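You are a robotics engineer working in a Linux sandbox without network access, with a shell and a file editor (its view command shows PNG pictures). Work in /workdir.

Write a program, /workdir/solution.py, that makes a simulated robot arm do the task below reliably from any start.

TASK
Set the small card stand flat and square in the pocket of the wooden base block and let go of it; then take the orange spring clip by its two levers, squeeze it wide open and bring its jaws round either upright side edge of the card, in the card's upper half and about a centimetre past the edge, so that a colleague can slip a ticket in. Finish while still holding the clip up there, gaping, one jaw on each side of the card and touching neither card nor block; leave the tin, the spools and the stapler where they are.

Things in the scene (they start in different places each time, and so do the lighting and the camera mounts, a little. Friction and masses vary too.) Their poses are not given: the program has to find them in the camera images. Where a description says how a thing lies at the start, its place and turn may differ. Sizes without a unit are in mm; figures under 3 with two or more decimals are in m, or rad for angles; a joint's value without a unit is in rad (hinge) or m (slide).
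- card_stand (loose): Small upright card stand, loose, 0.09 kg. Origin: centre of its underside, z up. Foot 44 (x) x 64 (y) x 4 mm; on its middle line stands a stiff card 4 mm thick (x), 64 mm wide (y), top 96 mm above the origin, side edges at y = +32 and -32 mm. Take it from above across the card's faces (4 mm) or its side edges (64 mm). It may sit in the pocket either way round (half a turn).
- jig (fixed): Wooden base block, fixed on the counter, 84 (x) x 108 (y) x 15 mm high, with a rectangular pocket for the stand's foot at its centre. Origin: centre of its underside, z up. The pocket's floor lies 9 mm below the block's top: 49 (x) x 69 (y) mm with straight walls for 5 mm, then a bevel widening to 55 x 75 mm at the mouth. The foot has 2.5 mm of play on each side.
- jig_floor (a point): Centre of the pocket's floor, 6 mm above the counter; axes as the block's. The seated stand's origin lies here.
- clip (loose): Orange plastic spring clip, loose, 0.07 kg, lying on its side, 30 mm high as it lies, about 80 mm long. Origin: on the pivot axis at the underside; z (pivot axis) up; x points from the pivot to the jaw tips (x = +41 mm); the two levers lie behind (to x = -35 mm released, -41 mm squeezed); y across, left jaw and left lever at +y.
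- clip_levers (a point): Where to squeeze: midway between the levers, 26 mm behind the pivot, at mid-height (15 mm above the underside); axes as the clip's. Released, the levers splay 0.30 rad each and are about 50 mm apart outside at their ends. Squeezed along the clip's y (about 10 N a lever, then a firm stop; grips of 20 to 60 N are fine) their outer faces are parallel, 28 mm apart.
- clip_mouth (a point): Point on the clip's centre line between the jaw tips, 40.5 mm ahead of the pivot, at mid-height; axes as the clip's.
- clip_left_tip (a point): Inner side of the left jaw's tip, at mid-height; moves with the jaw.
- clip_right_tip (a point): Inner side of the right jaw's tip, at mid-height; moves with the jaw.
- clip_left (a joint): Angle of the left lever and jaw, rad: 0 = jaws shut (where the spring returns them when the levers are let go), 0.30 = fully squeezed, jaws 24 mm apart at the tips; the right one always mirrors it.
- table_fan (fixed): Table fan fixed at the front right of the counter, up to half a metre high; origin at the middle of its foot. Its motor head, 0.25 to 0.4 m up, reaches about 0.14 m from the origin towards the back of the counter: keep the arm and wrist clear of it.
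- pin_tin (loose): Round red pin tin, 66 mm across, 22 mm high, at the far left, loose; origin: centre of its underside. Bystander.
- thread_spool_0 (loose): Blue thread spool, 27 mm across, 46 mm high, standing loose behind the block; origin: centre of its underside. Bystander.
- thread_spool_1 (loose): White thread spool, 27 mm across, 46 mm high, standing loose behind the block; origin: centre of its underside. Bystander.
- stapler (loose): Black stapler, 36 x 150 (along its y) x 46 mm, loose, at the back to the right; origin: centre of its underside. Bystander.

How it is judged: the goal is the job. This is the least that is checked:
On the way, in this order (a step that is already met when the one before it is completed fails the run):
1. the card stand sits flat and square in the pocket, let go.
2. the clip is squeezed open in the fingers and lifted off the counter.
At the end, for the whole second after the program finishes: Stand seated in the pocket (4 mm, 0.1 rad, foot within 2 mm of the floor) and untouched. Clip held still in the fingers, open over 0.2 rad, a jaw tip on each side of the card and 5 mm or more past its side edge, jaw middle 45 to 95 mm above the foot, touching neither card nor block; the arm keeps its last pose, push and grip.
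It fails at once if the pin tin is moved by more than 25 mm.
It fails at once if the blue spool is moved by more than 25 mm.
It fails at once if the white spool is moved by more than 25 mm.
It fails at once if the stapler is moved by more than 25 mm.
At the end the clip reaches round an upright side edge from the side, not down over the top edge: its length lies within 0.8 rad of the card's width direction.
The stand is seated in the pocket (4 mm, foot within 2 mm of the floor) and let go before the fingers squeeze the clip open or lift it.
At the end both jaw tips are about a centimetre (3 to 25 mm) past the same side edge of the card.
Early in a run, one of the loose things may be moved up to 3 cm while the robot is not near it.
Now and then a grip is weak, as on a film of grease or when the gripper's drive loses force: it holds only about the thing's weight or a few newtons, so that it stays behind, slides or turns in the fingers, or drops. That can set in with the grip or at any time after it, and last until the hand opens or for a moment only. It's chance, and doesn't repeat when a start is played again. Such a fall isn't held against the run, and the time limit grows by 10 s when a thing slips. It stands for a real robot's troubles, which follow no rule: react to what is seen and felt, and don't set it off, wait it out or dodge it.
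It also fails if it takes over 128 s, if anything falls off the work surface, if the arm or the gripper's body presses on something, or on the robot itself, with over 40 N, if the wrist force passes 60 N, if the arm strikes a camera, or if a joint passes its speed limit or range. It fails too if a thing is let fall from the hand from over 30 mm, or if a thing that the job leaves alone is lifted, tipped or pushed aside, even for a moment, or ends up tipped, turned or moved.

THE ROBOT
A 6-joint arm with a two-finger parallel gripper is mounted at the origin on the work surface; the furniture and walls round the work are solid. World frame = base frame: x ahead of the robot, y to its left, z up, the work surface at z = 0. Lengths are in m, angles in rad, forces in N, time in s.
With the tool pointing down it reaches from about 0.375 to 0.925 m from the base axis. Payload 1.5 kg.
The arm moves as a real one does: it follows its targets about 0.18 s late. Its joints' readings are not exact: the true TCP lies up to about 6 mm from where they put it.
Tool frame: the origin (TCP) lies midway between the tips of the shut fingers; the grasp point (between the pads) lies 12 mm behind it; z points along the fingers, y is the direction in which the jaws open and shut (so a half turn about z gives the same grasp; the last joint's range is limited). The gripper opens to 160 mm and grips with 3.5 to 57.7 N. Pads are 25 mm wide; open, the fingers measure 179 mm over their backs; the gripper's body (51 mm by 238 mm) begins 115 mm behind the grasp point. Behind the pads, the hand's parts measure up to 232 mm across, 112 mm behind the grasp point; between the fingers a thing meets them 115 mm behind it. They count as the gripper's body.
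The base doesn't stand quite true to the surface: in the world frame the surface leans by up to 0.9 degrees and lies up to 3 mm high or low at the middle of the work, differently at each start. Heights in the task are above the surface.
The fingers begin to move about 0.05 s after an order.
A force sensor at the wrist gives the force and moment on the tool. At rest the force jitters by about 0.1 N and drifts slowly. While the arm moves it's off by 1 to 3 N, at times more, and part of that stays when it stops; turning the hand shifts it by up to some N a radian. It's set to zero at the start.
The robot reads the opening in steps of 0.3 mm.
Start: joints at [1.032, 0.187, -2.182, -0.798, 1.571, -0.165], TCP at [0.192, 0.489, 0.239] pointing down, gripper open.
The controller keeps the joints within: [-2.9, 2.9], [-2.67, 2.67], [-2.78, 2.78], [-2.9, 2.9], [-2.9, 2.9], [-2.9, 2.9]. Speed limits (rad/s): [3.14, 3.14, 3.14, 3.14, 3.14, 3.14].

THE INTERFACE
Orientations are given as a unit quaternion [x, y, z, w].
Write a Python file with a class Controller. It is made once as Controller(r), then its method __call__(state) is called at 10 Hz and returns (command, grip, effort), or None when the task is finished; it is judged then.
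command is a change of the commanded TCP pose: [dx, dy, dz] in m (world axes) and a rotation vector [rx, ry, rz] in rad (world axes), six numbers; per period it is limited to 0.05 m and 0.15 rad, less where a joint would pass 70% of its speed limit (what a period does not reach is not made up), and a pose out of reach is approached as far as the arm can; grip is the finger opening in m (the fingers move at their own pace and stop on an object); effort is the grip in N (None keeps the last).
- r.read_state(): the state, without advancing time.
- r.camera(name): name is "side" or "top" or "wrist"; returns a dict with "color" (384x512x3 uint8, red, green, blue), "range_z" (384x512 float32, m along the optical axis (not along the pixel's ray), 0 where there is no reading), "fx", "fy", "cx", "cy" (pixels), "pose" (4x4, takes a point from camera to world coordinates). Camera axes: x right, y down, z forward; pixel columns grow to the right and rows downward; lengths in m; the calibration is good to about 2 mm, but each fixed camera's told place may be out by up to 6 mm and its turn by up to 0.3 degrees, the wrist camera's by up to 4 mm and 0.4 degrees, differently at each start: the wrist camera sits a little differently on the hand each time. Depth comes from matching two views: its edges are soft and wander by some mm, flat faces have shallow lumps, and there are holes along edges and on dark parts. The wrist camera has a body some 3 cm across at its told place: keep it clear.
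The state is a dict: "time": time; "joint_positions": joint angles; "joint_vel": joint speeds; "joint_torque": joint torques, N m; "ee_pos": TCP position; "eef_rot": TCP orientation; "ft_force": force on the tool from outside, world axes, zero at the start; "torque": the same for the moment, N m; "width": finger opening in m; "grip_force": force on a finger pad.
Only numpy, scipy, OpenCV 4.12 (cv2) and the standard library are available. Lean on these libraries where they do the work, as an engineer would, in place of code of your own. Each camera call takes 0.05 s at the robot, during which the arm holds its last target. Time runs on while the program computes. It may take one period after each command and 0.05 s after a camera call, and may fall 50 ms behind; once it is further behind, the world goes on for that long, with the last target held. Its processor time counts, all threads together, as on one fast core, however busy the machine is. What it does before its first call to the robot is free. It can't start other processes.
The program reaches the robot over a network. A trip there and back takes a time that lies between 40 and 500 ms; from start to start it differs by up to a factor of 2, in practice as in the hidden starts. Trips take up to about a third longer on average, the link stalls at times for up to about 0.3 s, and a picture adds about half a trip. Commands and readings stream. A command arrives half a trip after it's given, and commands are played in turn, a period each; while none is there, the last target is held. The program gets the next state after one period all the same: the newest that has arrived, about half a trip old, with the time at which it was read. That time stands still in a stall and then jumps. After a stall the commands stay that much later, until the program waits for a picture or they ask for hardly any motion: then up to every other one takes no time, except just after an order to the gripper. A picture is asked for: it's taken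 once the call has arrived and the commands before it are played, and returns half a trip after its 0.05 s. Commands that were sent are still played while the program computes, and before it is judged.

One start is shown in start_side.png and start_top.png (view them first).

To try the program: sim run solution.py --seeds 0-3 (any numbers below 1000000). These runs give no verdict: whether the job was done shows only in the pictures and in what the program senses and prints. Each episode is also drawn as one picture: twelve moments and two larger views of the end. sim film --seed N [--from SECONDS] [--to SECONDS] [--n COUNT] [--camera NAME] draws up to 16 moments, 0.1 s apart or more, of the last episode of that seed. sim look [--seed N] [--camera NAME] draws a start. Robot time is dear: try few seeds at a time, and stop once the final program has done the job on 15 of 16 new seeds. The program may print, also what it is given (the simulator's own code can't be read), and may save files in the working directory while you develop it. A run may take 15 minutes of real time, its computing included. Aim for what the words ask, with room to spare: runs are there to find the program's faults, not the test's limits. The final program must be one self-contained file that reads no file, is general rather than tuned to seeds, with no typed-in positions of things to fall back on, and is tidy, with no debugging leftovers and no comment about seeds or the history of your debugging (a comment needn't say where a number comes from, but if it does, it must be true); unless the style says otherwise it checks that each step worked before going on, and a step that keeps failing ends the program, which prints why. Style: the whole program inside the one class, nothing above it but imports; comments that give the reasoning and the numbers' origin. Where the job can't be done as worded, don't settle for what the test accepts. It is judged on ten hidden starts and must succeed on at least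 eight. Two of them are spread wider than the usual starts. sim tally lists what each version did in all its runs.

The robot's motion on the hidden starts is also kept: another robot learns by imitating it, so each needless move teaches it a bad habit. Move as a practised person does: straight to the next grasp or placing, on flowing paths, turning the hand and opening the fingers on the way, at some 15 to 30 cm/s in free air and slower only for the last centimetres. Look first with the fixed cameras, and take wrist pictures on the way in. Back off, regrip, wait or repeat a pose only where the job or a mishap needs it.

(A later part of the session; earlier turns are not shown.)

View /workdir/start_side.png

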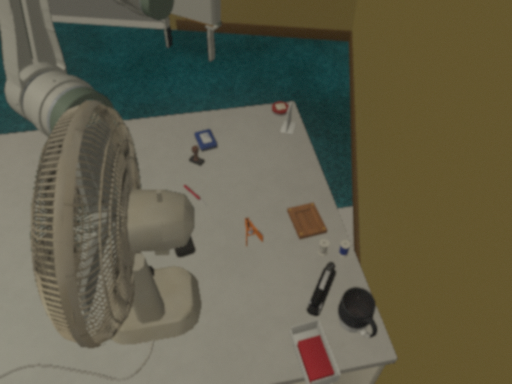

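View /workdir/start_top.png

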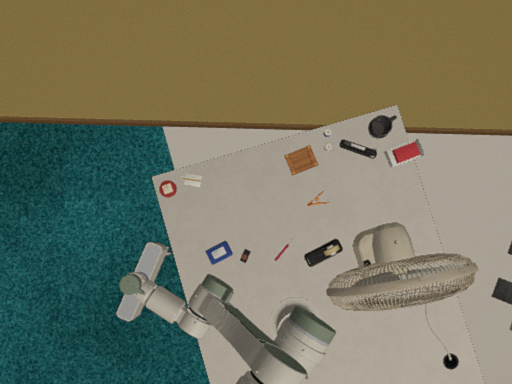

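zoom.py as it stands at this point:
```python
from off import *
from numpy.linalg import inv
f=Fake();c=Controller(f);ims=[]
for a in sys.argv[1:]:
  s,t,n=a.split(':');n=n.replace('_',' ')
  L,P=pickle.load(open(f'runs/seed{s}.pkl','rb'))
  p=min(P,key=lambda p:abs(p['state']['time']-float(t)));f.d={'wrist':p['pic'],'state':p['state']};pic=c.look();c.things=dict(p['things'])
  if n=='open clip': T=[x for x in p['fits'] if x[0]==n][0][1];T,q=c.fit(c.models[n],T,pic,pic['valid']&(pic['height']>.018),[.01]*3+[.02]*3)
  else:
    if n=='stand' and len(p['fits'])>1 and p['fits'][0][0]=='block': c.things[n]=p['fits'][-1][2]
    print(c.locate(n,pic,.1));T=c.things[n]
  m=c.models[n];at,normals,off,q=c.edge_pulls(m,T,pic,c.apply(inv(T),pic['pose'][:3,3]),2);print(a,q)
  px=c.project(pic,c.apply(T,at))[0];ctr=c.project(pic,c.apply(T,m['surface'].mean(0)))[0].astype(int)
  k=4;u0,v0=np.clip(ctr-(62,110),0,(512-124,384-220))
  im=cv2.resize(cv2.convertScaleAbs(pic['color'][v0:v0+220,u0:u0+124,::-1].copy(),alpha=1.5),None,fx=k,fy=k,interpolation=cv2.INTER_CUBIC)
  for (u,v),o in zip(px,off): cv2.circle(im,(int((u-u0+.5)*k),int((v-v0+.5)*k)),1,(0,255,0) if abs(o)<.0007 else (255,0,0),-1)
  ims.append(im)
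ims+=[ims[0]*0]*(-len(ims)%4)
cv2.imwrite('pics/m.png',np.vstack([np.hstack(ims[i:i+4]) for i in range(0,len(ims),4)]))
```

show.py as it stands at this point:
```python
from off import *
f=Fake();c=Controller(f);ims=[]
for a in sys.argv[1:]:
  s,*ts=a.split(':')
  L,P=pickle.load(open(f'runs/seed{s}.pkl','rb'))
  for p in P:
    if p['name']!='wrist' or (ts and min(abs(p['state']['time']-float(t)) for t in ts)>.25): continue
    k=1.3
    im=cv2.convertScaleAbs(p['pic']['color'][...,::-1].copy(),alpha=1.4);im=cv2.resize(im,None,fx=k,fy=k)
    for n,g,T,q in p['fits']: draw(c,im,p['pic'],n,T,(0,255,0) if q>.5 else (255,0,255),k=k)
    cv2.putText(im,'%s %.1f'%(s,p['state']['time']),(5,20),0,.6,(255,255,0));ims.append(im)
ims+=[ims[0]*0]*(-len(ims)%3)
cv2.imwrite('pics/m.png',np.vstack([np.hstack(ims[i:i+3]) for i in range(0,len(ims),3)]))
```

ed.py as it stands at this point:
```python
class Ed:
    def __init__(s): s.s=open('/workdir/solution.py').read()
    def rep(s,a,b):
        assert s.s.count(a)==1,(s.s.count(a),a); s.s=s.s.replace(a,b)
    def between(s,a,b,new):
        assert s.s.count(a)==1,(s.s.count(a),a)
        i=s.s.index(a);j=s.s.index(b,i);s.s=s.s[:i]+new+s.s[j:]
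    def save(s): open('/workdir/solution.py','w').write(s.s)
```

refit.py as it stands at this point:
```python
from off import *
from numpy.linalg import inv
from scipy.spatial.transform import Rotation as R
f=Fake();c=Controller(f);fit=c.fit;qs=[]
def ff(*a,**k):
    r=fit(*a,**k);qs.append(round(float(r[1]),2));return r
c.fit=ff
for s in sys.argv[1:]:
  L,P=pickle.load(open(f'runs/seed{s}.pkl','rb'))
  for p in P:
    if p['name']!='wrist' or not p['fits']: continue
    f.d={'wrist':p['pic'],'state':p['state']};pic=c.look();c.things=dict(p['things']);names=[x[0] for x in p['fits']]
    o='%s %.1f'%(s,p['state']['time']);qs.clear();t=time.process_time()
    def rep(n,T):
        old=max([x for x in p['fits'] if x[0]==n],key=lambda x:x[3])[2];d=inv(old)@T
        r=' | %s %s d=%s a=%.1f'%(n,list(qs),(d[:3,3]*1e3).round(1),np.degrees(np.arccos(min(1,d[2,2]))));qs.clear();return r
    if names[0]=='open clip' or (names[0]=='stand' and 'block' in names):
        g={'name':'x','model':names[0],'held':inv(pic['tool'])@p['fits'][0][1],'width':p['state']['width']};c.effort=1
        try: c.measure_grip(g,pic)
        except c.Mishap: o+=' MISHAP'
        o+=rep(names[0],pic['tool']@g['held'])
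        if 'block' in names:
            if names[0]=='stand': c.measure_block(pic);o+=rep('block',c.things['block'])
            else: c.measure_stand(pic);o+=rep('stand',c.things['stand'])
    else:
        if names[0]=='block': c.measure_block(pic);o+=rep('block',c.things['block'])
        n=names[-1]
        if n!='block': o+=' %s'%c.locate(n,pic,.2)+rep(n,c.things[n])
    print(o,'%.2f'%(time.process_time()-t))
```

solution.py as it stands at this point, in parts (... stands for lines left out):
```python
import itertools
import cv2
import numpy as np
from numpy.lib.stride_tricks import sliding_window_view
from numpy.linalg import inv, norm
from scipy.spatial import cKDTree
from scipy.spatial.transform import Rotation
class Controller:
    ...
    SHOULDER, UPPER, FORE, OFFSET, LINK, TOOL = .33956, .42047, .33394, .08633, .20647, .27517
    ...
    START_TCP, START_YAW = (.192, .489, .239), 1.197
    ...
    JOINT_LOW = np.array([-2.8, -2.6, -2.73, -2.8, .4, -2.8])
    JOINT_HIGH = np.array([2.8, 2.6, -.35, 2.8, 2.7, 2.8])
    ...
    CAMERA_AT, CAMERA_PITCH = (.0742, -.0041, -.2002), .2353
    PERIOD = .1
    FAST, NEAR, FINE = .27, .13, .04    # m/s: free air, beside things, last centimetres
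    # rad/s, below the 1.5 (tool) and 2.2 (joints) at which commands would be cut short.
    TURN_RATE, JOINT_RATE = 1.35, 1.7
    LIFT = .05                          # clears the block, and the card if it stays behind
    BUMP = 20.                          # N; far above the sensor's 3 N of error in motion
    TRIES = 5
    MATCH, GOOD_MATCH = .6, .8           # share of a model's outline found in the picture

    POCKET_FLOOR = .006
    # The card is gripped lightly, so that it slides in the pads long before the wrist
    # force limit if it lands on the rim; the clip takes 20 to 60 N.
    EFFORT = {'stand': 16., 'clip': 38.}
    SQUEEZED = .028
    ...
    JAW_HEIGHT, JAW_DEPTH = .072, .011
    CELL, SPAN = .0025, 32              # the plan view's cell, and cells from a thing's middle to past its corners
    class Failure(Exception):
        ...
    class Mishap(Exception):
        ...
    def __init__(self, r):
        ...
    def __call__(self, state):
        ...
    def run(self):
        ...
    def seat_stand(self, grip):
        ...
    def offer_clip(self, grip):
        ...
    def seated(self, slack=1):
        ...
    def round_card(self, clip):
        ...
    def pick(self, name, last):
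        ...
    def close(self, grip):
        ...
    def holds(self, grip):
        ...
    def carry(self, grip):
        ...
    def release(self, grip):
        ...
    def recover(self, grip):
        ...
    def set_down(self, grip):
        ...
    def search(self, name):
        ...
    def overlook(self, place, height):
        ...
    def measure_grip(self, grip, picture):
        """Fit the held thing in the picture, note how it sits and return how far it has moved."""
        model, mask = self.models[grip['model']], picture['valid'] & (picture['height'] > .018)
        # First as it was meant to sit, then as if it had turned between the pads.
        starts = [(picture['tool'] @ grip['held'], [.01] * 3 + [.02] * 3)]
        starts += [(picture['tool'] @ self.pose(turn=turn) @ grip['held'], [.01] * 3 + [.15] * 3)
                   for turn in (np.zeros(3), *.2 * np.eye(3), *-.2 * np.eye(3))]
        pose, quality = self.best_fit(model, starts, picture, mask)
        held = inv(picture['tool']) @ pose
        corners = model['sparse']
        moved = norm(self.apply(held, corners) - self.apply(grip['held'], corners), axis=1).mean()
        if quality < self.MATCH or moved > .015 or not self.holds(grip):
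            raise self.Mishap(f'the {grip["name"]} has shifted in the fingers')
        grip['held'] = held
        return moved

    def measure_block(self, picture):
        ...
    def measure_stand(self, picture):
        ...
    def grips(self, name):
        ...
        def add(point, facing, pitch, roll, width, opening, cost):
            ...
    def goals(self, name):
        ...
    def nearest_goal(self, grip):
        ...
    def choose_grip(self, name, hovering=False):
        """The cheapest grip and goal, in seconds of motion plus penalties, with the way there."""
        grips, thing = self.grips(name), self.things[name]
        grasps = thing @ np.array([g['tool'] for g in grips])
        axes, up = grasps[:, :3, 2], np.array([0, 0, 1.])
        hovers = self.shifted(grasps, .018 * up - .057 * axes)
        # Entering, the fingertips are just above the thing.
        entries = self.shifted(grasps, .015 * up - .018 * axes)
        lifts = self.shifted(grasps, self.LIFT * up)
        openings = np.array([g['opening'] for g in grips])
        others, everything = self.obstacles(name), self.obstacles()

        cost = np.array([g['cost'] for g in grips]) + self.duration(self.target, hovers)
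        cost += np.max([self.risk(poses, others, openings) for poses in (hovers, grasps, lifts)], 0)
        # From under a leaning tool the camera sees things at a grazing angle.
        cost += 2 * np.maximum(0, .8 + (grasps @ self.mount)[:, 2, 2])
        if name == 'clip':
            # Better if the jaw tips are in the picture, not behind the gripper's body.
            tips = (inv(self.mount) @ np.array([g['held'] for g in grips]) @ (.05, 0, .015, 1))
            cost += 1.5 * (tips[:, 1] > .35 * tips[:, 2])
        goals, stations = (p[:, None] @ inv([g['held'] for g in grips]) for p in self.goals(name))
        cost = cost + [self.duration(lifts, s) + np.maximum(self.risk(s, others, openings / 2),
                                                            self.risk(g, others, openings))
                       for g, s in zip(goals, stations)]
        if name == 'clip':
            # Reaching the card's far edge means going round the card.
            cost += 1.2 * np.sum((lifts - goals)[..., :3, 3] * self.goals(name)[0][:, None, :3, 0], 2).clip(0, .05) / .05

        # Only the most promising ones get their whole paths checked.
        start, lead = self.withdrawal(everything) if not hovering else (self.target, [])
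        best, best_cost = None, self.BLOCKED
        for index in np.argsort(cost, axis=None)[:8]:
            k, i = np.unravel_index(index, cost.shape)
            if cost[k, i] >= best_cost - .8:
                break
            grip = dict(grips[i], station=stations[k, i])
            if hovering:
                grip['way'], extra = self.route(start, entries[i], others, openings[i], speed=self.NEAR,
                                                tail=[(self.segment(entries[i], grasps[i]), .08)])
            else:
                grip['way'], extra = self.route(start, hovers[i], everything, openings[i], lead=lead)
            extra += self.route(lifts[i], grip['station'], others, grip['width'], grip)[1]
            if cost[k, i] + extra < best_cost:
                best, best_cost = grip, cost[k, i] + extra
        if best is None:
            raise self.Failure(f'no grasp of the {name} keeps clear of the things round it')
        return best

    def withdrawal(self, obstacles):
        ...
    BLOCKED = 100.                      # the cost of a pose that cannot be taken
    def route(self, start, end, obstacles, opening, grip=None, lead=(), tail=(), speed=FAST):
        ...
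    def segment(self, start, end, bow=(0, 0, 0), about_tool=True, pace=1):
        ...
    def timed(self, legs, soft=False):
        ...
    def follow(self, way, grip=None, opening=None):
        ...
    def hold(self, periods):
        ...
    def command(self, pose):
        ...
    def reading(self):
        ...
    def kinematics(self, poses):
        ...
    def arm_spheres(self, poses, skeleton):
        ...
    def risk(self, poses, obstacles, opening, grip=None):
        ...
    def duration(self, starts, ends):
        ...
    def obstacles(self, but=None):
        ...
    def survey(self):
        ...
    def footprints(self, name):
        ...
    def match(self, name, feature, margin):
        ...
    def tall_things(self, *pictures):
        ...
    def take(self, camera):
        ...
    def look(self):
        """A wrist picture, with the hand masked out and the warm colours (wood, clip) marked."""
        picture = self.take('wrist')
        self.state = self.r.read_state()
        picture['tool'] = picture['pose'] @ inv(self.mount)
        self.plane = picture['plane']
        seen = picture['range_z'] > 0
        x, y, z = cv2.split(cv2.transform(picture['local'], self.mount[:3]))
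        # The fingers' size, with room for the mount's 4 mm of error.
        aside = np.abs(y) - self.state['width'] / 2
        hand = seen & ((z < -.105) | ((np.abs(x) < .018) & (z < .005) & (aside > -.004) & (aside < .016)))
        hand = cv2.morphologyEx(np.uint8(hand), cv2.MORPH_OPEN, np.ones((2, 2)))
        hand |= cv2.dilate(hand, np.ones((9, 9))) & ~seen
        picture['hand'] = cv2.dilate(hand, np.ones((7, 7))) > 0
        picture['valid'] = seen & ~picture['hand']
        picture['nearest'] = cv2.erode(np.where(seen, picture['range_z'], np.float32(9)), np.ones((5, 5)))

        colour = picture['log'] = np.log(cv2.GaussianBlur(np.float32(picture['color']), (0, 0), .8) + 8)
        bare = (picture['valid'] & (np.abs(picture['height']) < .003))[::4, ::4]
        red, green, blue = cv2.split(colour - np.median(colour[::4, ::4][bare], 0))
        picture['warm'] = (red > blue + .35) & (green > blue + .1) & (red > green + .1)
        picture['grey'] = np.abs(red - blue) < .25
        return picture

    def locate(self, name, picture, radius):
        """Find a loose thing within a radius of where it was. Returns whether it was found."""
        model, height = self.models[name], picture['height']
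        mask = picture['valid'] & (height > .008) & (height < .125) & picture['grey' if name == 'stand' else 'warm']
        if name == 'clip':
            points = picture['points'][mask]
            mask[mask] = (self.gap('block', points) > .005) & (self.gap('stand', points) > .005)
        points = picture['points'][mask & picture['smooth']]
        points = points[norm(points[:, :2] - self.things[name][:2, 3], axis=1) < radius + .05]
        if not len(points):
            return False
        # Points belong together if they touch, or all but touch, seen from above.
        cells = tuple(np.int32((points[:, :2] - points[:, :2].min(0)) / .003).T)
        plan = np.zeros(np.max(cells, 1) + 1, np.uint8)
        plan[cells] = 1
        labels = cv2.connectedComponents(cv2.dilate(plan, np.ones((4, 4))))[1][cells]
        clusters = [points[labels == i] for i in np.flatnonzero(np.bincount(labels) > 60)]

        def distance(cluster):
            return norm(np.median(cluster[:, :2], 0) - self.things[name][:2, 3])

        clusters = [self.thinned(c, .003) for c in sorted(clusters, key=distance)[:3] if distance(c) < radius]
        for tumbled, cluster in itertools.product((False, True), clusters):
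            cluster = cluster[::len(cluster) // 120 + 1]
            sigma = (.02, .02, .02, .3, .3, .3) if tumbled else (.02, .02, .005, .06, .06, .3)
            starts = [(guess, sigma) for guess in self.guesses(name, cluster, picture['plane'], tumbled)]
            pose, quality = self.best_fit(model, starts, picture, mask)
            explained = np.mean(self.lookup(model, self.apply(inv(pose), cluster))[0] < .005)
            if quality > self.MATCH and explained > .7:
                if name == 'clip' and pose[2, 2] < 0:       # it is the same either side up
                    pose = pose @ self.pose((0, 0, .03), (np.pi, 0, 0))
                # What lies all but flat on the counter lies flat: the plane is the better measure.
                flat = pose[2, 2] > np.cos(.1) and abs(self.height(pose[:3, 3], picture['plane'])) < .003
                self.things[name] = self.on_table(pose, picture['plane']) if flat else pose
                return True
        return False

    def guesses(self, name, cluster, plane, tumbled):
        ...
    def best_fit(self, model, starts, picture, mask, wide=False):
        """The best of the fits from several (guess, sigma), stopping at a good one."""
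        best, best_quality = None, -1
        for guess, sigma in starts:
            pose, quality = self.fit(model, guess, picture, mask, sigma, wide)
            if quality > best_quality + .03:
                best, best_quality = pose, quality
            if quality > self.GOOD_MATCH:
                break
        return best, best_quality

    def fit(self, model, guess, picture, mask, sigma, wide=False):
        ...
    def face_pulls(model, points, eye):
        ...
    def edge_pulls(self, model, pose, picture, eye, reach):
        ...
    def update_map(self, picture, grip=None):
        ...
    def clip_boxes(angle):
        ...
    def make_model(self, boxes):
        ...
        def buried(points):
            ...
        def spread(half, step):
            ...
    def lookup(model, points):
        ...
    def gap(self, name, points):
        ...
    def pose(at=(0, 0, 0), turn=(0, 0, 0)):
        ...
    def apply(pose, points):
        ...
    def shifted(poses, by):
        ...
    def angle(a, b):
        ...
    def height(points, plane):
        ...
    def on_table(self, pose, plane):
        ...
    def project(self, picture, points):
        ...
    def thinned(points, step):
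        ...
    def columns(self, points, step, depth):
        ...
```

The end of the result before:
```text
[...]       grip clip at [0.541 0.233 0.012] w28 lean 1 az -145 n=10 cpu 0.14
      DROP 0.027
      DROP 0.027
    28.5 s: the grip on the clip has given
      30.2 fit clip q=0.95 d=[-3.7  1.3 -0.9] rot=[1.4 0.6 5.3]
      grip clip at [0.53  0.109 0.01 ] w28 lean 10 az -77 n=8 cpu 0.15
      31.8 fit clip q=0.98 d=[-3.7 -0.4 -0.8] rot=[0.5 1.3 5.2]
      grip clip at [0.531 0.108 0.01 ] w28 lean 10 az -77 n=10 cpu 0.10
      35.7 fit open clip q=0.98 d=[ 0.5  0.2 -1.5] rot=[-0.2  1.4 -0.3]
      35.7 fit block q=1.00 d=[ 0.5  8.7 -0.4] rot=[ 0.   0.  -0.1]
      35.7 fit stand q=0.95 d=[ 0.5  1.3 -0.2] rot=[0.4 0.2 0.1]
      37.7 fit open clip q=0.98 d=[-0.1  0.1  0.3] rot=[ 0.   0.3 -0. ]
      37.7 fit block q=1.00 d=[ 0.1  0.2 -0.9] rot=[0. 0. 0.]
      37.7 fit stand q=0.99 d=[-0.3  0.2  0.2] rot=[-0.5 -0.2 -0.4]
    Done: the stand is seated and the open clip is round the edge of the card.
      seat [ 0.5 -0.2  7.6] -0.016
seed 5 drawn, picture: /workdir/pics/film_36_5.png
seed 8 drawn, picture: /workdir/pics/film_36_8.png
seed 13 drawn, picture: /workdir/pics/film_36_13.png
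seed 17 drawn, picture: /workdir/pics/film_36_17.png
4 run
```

```bash
cd /workdir; python3 zoom.py 5:23.2:clip 5:34.9:open_clip 5:36.8:open_clip 5:48:open_clip 13:19.6:clip 13:33.9:open_clip 13:25.4:open_clip 17:15.2:stand; cp pics/m.png pics/h.png; python3 show.py 5:10.4:12.2:36.8:41.1 13:19.6:25.4:28.4 17:9.9:15.2
```

View /workdir/pics/h.png

View /workdir/pics/m.png

```text
True
5:23.2:clip 0.8417721518987342
5:34.9:open_clip 0.6464646464646465
5:36.8:open_clip 0.5862068965517241
5:48:open_clip 0.6185567010309279
True
13:19.6:clip 0.8181818181818182
13:33.9:open_clip 0.5833333333333334
13:25.4:open_clip 0.46596858638743455
True
17:15.2:stand 0.6963350785340314
```

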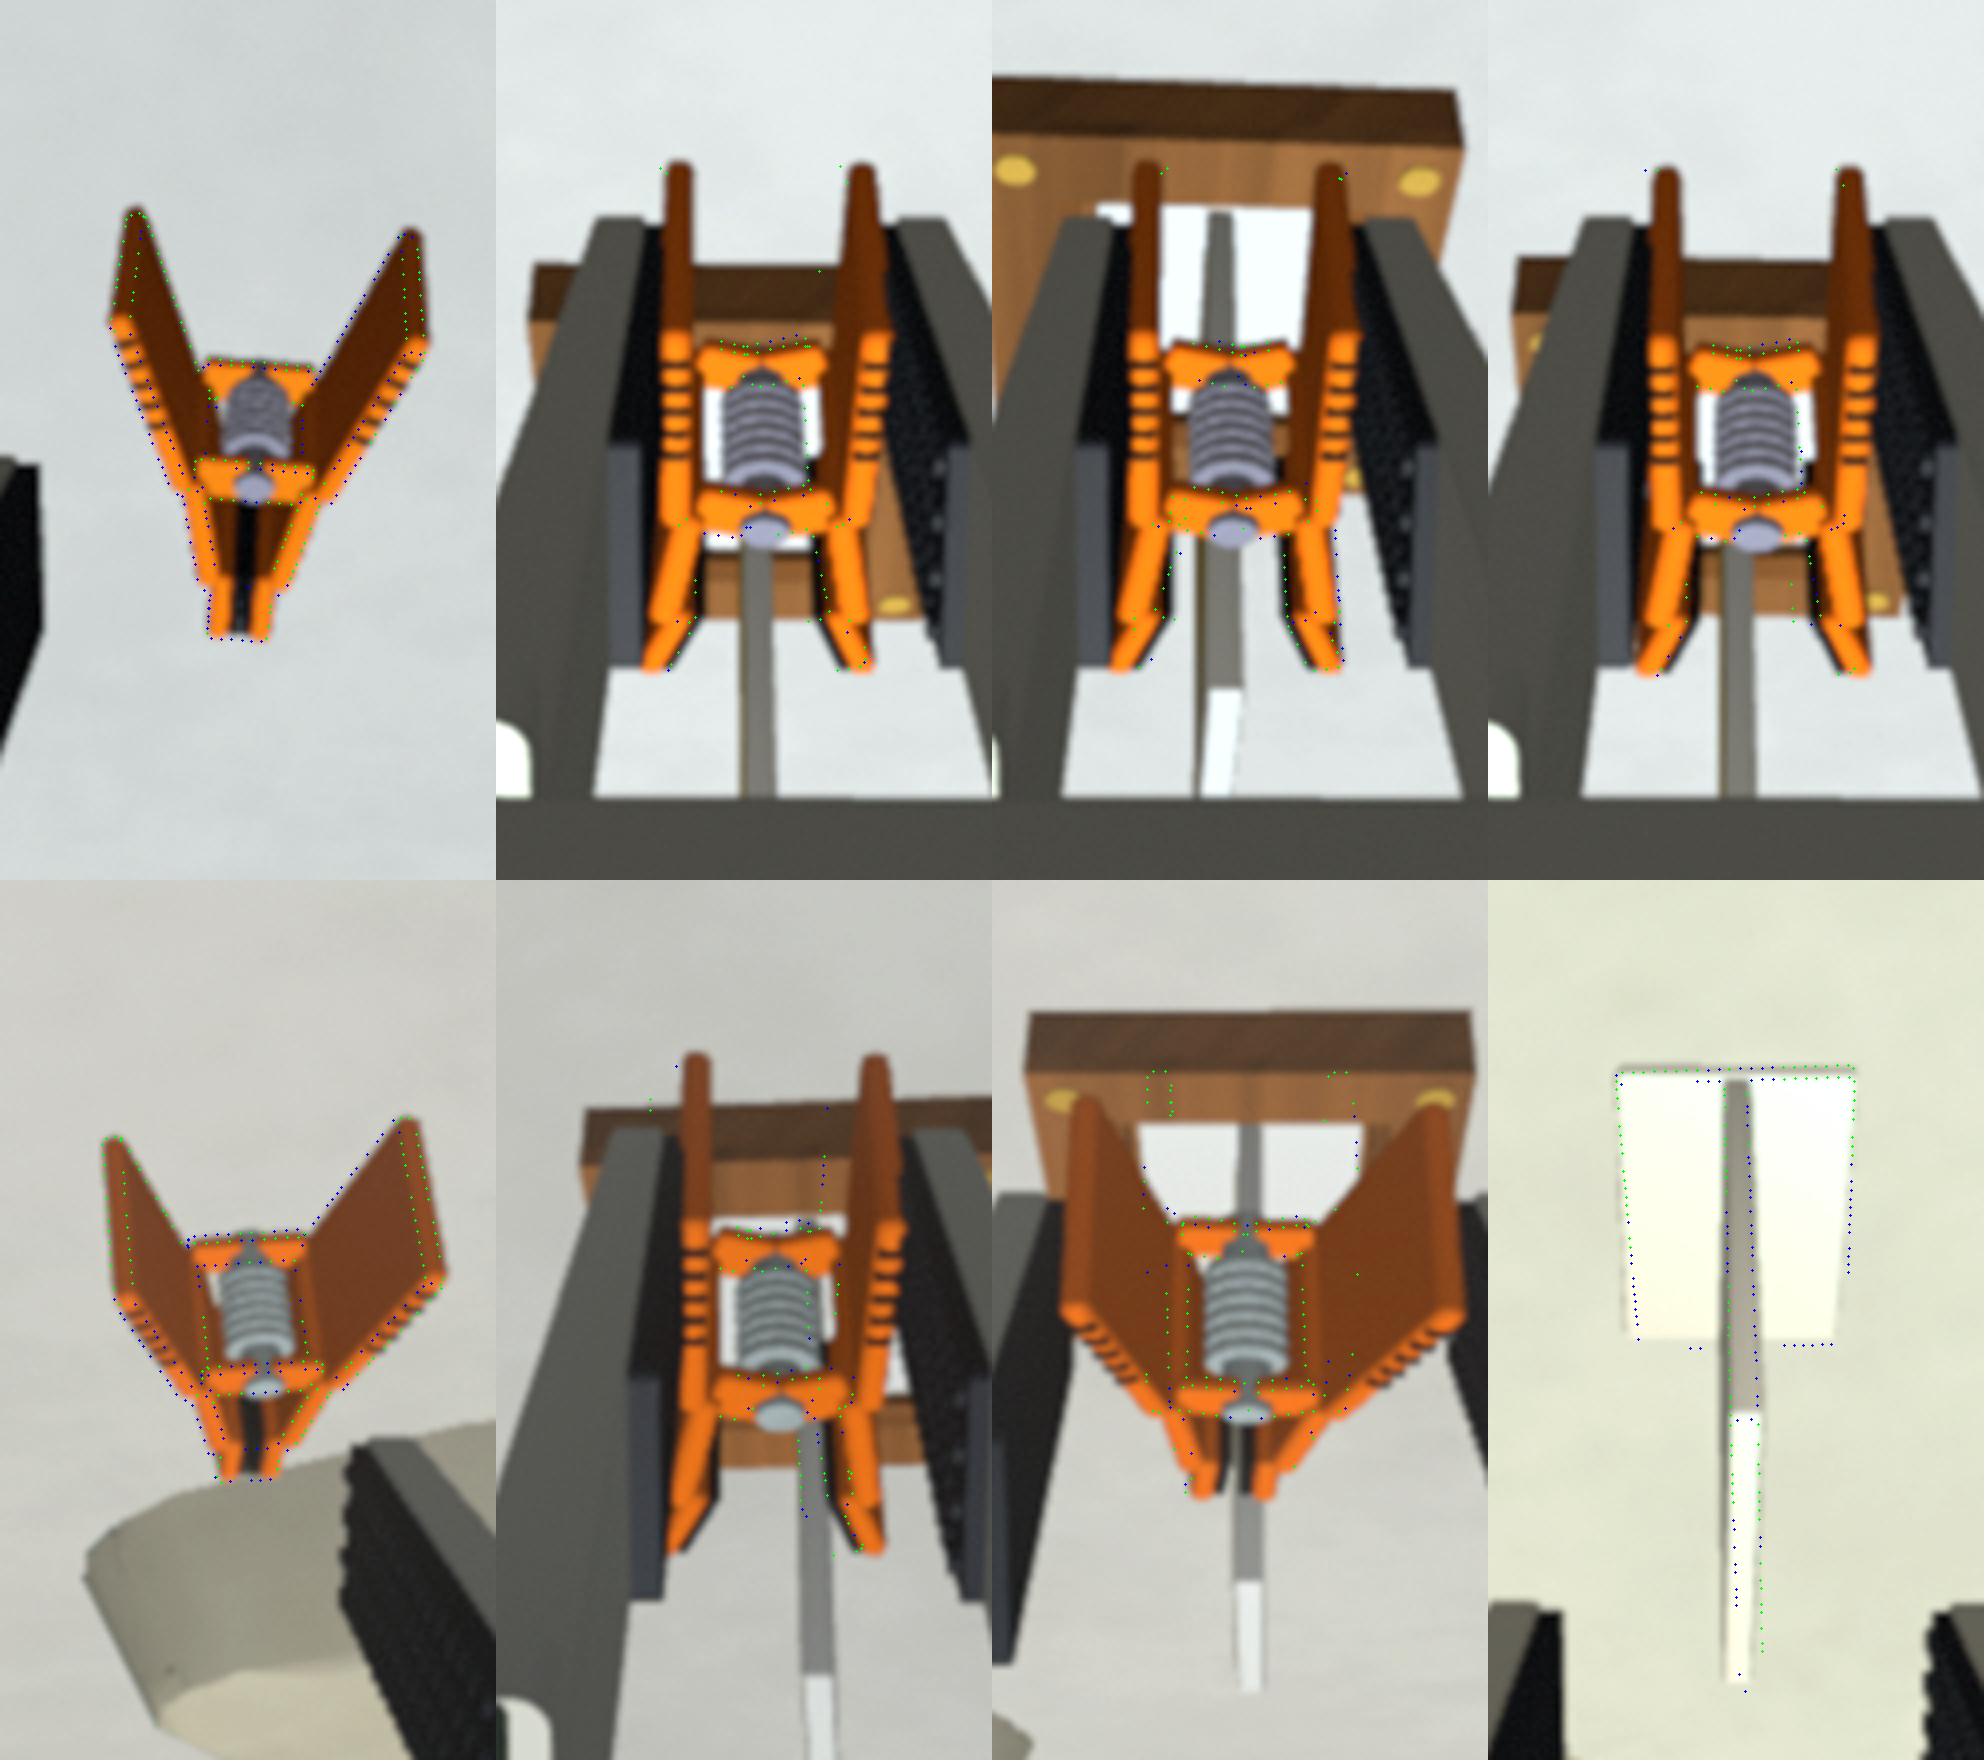

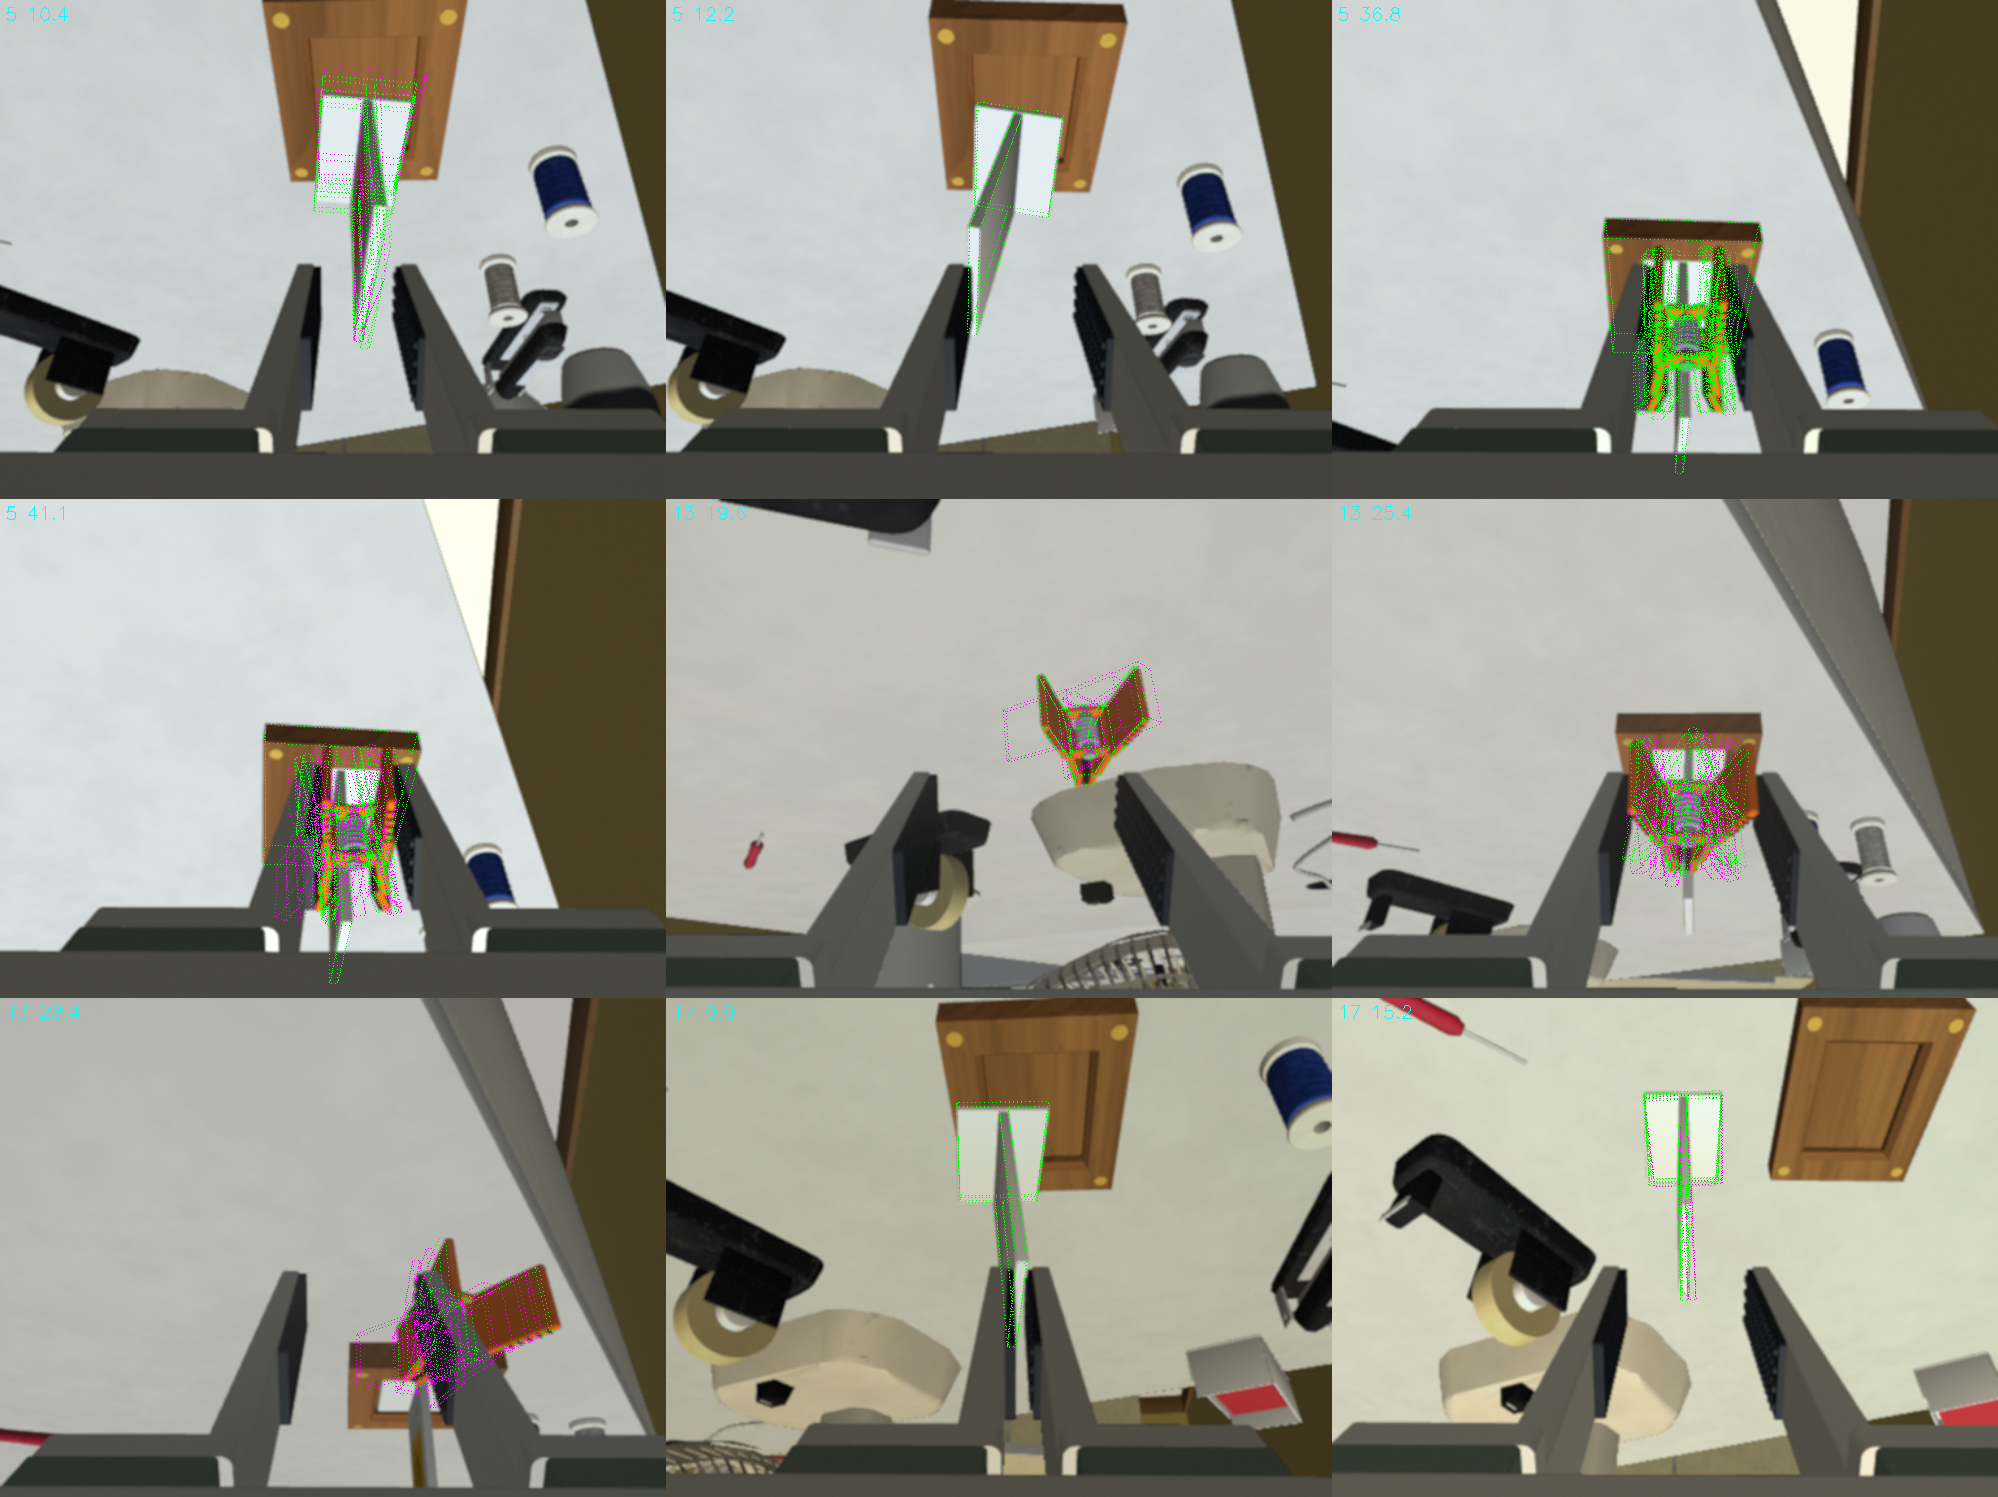

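```bash
cd /workdir; python3 - <<'E'
from ed import Ed
e=Ed()
e.between("        seen = picture['range_z'] > 0\n","    def locate",'''        seen = picture['range_z'] > 0
        picture['nearest'] = cv2.erode(np.where(seen, picture['range_z'], np.float32(9)), np.ones((5, 5)))

        # Colours are taken relative to the counter's own, which takes out the lighting.
        colour = picture['log'] = np.log(cv2.GaussianBlur(np.float32(picture['color']), (0, 0), .8) + 8)
        bare = (seen & (np.abs(picture['height']) < .003))[::4, ::4]
        red, green, blue = cv2.split(colour - np.float32(np.median(colour[::4, ::4][bare], 0)))
        picture['warm'] = (red > blue + .35) & (green > blue + .1) & (red > green + .1)
        picture['grey'] = np.abs(red - blue) < .25

        # The fingers' size, with room for the mount's 4 mm of error; the clip's levers lie
        # within that room and are told by their colour.
        x, y, z = cv2.split(cv2.transform(picture['local'], self.mount[:3]))
        aside = np.abs(y) - self.state['width'] / 2
        hand = seen & ((z < -.105) | ((np.abs(x) < .018) & (z < .005) & (aside > -.004) & (aside < .016)))
        hand = cv2.morphologyEx(np.uint8(hand), cv2.MORPH_OPEN, np.ones((2, 2)))
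        hand |= cv2.dilate(hand, np.ones((9, 9))) & ~seen
        clip = cv2.dilate(np.uint8(picture['warm'] & seen & (z < .03)), np.ones((5, 5)))
        picture['hand'] = cv2.dilate(hand, np.ones((7, 7))) > clip
        picture['valid'] = seen & ~picture['hand']
        return picture

''')
e.rep('''        # First as it was meant to sit, then''','''        mask &= picture['warm' if grip['name'] == 'clip' else 'grey']
        # First as it was meant to sit, then''')
e.rep("            if quality > best_quality + .03:\n                best, best_quality = pose, quality\n            if quality > self.GOOD_MATCH:",
"            if quality > best_quality + .1:         # the earlier starts are the likelier\n                best, best_quality = pose, quality\n            if best_quality > self.GOOD_MATCH:")
e.rep("MATCH, GOOD_MATCH = .6, .8  ","MATCH, GOOD_MATCH = .6, .75 ")
e.rep('''            # Better if the jaw tips are in the picture, not behind the gripper's body.
''','''            # Better if the camera is on the jaws' side, or at least has their tips in the picture.
''')
e.rep("cost += 1.5 * (tips[:, 1] > .35 * tips[:, 2])","cost += .7 * (tips[:, 1] > 0) + 1.5 * (tips[:, 1] > .35 * tips[:, 2])")
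e.save()
E
OMP_NUM_THREADS=1 python3 refit.py 5 13 17 8 | cut -c1-210; python3 - <<'E'
import pickle,numpy as np
from numpy.linalg import inv
for s in(0,1,2,3,4,5,8,13,17):
  L,P=pickle.load(open(f'runs/seed{s}.pkl','rb'))
  for p in P:
    n=[x[0] for x in p['fits']]
    if n and n[0]=='block':
        B=p['fits'][0][2];S=max([x for x in p['fits'] if x[0]=='stand'],key=lambda x:x[3])[2];d=inv(B)@S;t=p['state']['time']
        print(s,(d[:3,3]*1e3).round(1),d[1,0].round(3),d[:2,2].round(3),[round(float(l[0]['ft_force'][2]),1) for l in L if t-1.2<l[0]['time']<t])
E
```

```text
5 5.6 True | stand [1.0] d=[-0.   0.   0.1] a=0.5 0.03
5 10.4 False | stand [0.45, 0.59, 0.42, 0.5, 0.12, 0.14, 0.13, 0.14, 0.15, 0.12] d=[  19.5 -339.   -42.5] a=3.7 0.21
5 12.2 True | stand [0.78] d=[-0.   0.1 -0. ] a=0.0 0.03
5 14.4 True | stand [0.86] d=[-0.  0.  0.] a=0.0 0.03
5 18.1 | stand [0.78] d=[ 0.5 -0.  -0.1] a=0.4 | block [1.0] d=[-0.  0.  0.] a=0.0 0.03
5 20.4 | block [1.0] d=[ 0.  0. -0.] a=0.0 True | stand [0.96] d=[-0.3  0.   0. ] a=0.2 0.05
5 23.2 True | clip [0.79] d=[-0.1 -0.   1.2] a=1.4 0.04
5 27.4 MISHAP | open clip [0.33, 0.44, 0.44, 0.44, 0.39, 0.44, 0.42, 0.43] d=[10.9 -1.3 -8.1] a=13.5 0.22
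5 29.4 True | clip [0.81] d=[0.  0.  0.7] a=1.4 0.03
5 31.0 True | clip [0.76] d=[-0.1  0.1  0.8] a=2.3 0.04
5 34.9 | open clip [0.54, 0.68, 0.62, 0.53, 0.63, 0.53, 0.68, 0.63] d=[-4.7 -5.9 -1.5] a=8.3 | stand [1.0, 1.0] d=[ 0. -0. -0.] a=0.0 0.23
5 36.8 | open clip [0.55, 0.63, 0.62, 0.63, 0.51, 0.52, 0.65, 0.74] d=[1.6 2.  4.9] a=8.1 | stand [1.0, 0.91] d=[-0.  0.  0.] a=0.0 0.19
5 38.3 | open clip [0.43, 0.58, 0.74, 0.63, 0.47, 0.64, 0.65, 0.66] d=[-3.4 -7.3  2.4] a=4.1 | stand [1.0, 0.97] d=[ 0. -0.  0.] a=0.0 0.22
5 39.7 | open clip [0.61, 0.54, 0.53, 0.58, 0.57, 0.6, 0.66, 0.59] d=[-2.3 -5.   1.5] a=3.3 | stand [1.0, 1.0] d=[ 0.  -0.3  0.2] a=0.0 0.25
5 41.1 | open clip [0.43, 0.46, 0.62, 0.58, 0.66, 0.66, 0.6, 0.53] d=[  0.6 -12.    6.8] a=0.4 | stand [1.0, 0.9] d=[-0.  0.  0.] a=0.0 0.25
5 45.0 True | clip [0.83] d=[ 0.  -0.   0.2] a=1.9 0.04
5 48.0 | open clip [0.48, 0.67, 0.79] d=[-9.  -8.4  0.7] a=10.0 | stand [1.0, 1.0] d=[-0.1  0.6  0.1] a=0.0 0.11
5 50.0 | open clip [0.64, 0.61, 0.6, 0.52, 0.47, 0.6, 0.57, 0.67] d=[-1.7 -4.6  2. ] a=1.7 | stand [1.0, 1.0] d=[-0.  0.  0.] a=0.0 0.26
13 3.7 True | stand [0.98] d=[ 0.  -0.   1.9] a=0.4 0.02
13 7.8 True | stand [1.0] d=[ -0.  -10.6  -2.8] a=9.3 0.03
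13 9.3 True | stand [0.9] d=[0. 0. 0.] a=0.0 0.03
13 11.0 True | stand [0.96] d=[ 0. -0.  0.] a=0.0 0.03
13 14.6 | stand [0.82] d=[0. 0. 0.] a=0.1 | block [1.0] d=[-0. -0.  0.] a=0.0 0.03
13 16.5 | block [1.0] d=[-0. -0.  0.] a=0.0 True | stand [0.96] d=[ 0.   0.  -0.1] a=0.0 0.04
13 19.6 True | clip [0.73, 0.76, 0.71, 0.28] d=[0.1 0.2 0.9] a=1.1 0.13
13 25.4 MISHAP | open clip [0.47, 0.59, 0.59, 0.55, 0.55, 0.44, 0.49, 0.49] d=[3.3 0.1 4. ] a=9.9 0.23
13 28.4 True | clip [0.47, 0.47, 0.6, 0.4] d=[-1.9 -0.1  0.3] a=2.6 0.12
13 30.1 True | clip [0.87] d=[0.  0.  0.7] a=2.8 0.04
13 33.9 | open clip [0.54, 0.66, 0.67, 0.6, 0.68, 0.59, 0.68, 0.73] d=[-4.5 -6.   2.3] a=6.0 | stand [1.0, 1.0] d=[0.2 0.  0. ] a=0.1 0.22
13 35.5 | open clip [0.5, 0.55, 0.59, 0.52, 0.6, 0.55, 0.45, 0.59] d=[-5.6 -8.9  7.6] a=2.9 | stand [1.0, 1.0] d=[-0.2  0.  -0. ] a=0.2 0.24
17 5.1 True | stand [0.97] d=[ 0.  -0.   1.3] a=1.6 0.03
17 9.9 True | stand [1.0] d=[-0.   1.8 -0.4] a=2.2 0.04
17 13.4 True | stand [0.87] d=[-0.  -0.   1.3] a=0.7 0.03
17 15.2 True | stand [0.46, 0.74, 0.67, 0.73] d=[0.  0.  1.8] a=0.7 0.08
17 19.2 | stand [1.0] d=[0.  0.1 0. ] a=0.2 | block [0.99] d=[ 0.  0. -0.] a=0.0 0.04
17 21.4 | block [1.0] d=[ 0. -0.  0.] a=0.0 True | stand [0.85] d=[0. 0. 0.] a=0.0 0.05
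17 23.9 True | clip [0.98] d=[ 0.  -0.   1.5] a=1.2 0.04
17 30.2 True | clip [0.95] d=[-0.  0.  1.] a=1.5 0.04
17 31.8 True | clip [0.98] d=[-0.   0.   0.7] a=1.4 0.04
17 35.7 | open clip [0.97] d=[-0.2 -0.  -0.8] a=0.2 | stand [1.0, 0.95] d=[0. 0. 0.] a=0.0 0.06
17 37.7 MISHAP | open clip [0.46, 0.44, 0.39, 0.49, 0.46, 0.41, 0.55, 0.45] d=[ 0.1 -0.1 -0.3] a=0.3 | stand [1.0, 0.99] d=[0. 0. 0.] a=0.0 0.26
8 5.9 True | stand [0.88] d=[-0.   0.  -0.7] a=0.9 0.03
8 11.0 False | stand [] d=[  75.4 -387.9  -43.3] a=5.2 0.00
8 12.8 True | stand [0.86] d=[-0.  -3.1  0.2] a=2.0 0.02
8 15.3 True | stand [0.97] d=[-0.  0.  0.] a=0.0 0.03
8 19.7 | stand [1.0] d=[0.  0.1 0.1] a=0.0 | block [0.86] d=[ 0. -0.  0.] a=0.0 0.04
8 21.9 | block [0.99] d=[0. 0. 0.] a=0.0 True | stand [1.0] d=[ 0. -0. -0.] a=0.0 0.05
8 25.6 True | clip [0.97] d=[-0.   0.   0.8] a=1.1 0.03
8 31.1 MISHAP | open clip [0.14, 0.24, 0.22, 0.25, 0.27, 0.24, 0.26, 0.19] d=[ 13.6   1.7 -11.8] a=10.4 0.16
8 32.9 True | clip [0.98] d=[-0.   0.   0.7] a=1.2 0.04
8 34.4 True | clip [0.98] d=[ 0.  -0.   1.1] a=0.3 0.04
8 38.1 | open clip [0.98] d=[ 0.  -0.   0.8] a=0.2 | stand [1.0, 1.0] d=[-0.  0.  0.] a=0.0 0.06
8 39.8 | open clip [0.47, 0.41, 0.36, 0.46, 0.42, 0.4, 0.88] d=[-0.1 -0.   1.2] a=4.9 | stand [1.0, 1.0] d=[-0.  0.  0.] a=0.0 0.20
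0 [-1.8  0.1  6.6] 0.012 [ 0.002 -0.002] [-1.8, -0.7, -0.8, -1.1, -1.2, 2.2]
0 [-0.9 -0.3  6.6] 0.009 [0.004 0.003] [-1.2, -1.3, -1.3, -0.3, -1.1, -1.9, 1.0]
1 [ 1.  -1.1  6.5] 0.003 [0.    0.003] [-1.0, -0.5, -1.0, -1.0, -1.6, 4.4, 6.8]
2 [-1.   0.6  6.8] 0.008 [ 0.001 -0.003] [-0.9, -1.2, -0.7, -1.2]
3 [ 0.4 -0.   6.7] -0.009 [-0.001 -0.006] [-1.1, -1.6, -1.1, -1.3, -2.7, -1.5, 0.2, 3.6]
4 [-1.2  0.5  7. ] 0.011 [ 0.001 -0.003] [-0.9, -1.4, -1.7, -1.6, -1.6, -1.9, 0.3]
5 [-1.3  0.3  6.7] 0.011 [ 0.001 -0.003] [-0.9, -1.3, -0.6, -1.3, -1.4]
8 [ 1. -0.  7.] 0.003 [-0.    -0.006] [-1.2, -0.7, -0.8, -1.1, -1.1]
13 [0.1 0.6 7.1] -0.003 [-0.007  0.002] [-0.6, -1.1, -1.0, -0.8, -1.1, 1.3, 4.5]
17 [ 0.3 -1.7  7.5] -0.011 [ 0.    -0.017] [-1.0, -1.4, -0.8, -0.9, -1.0]
```

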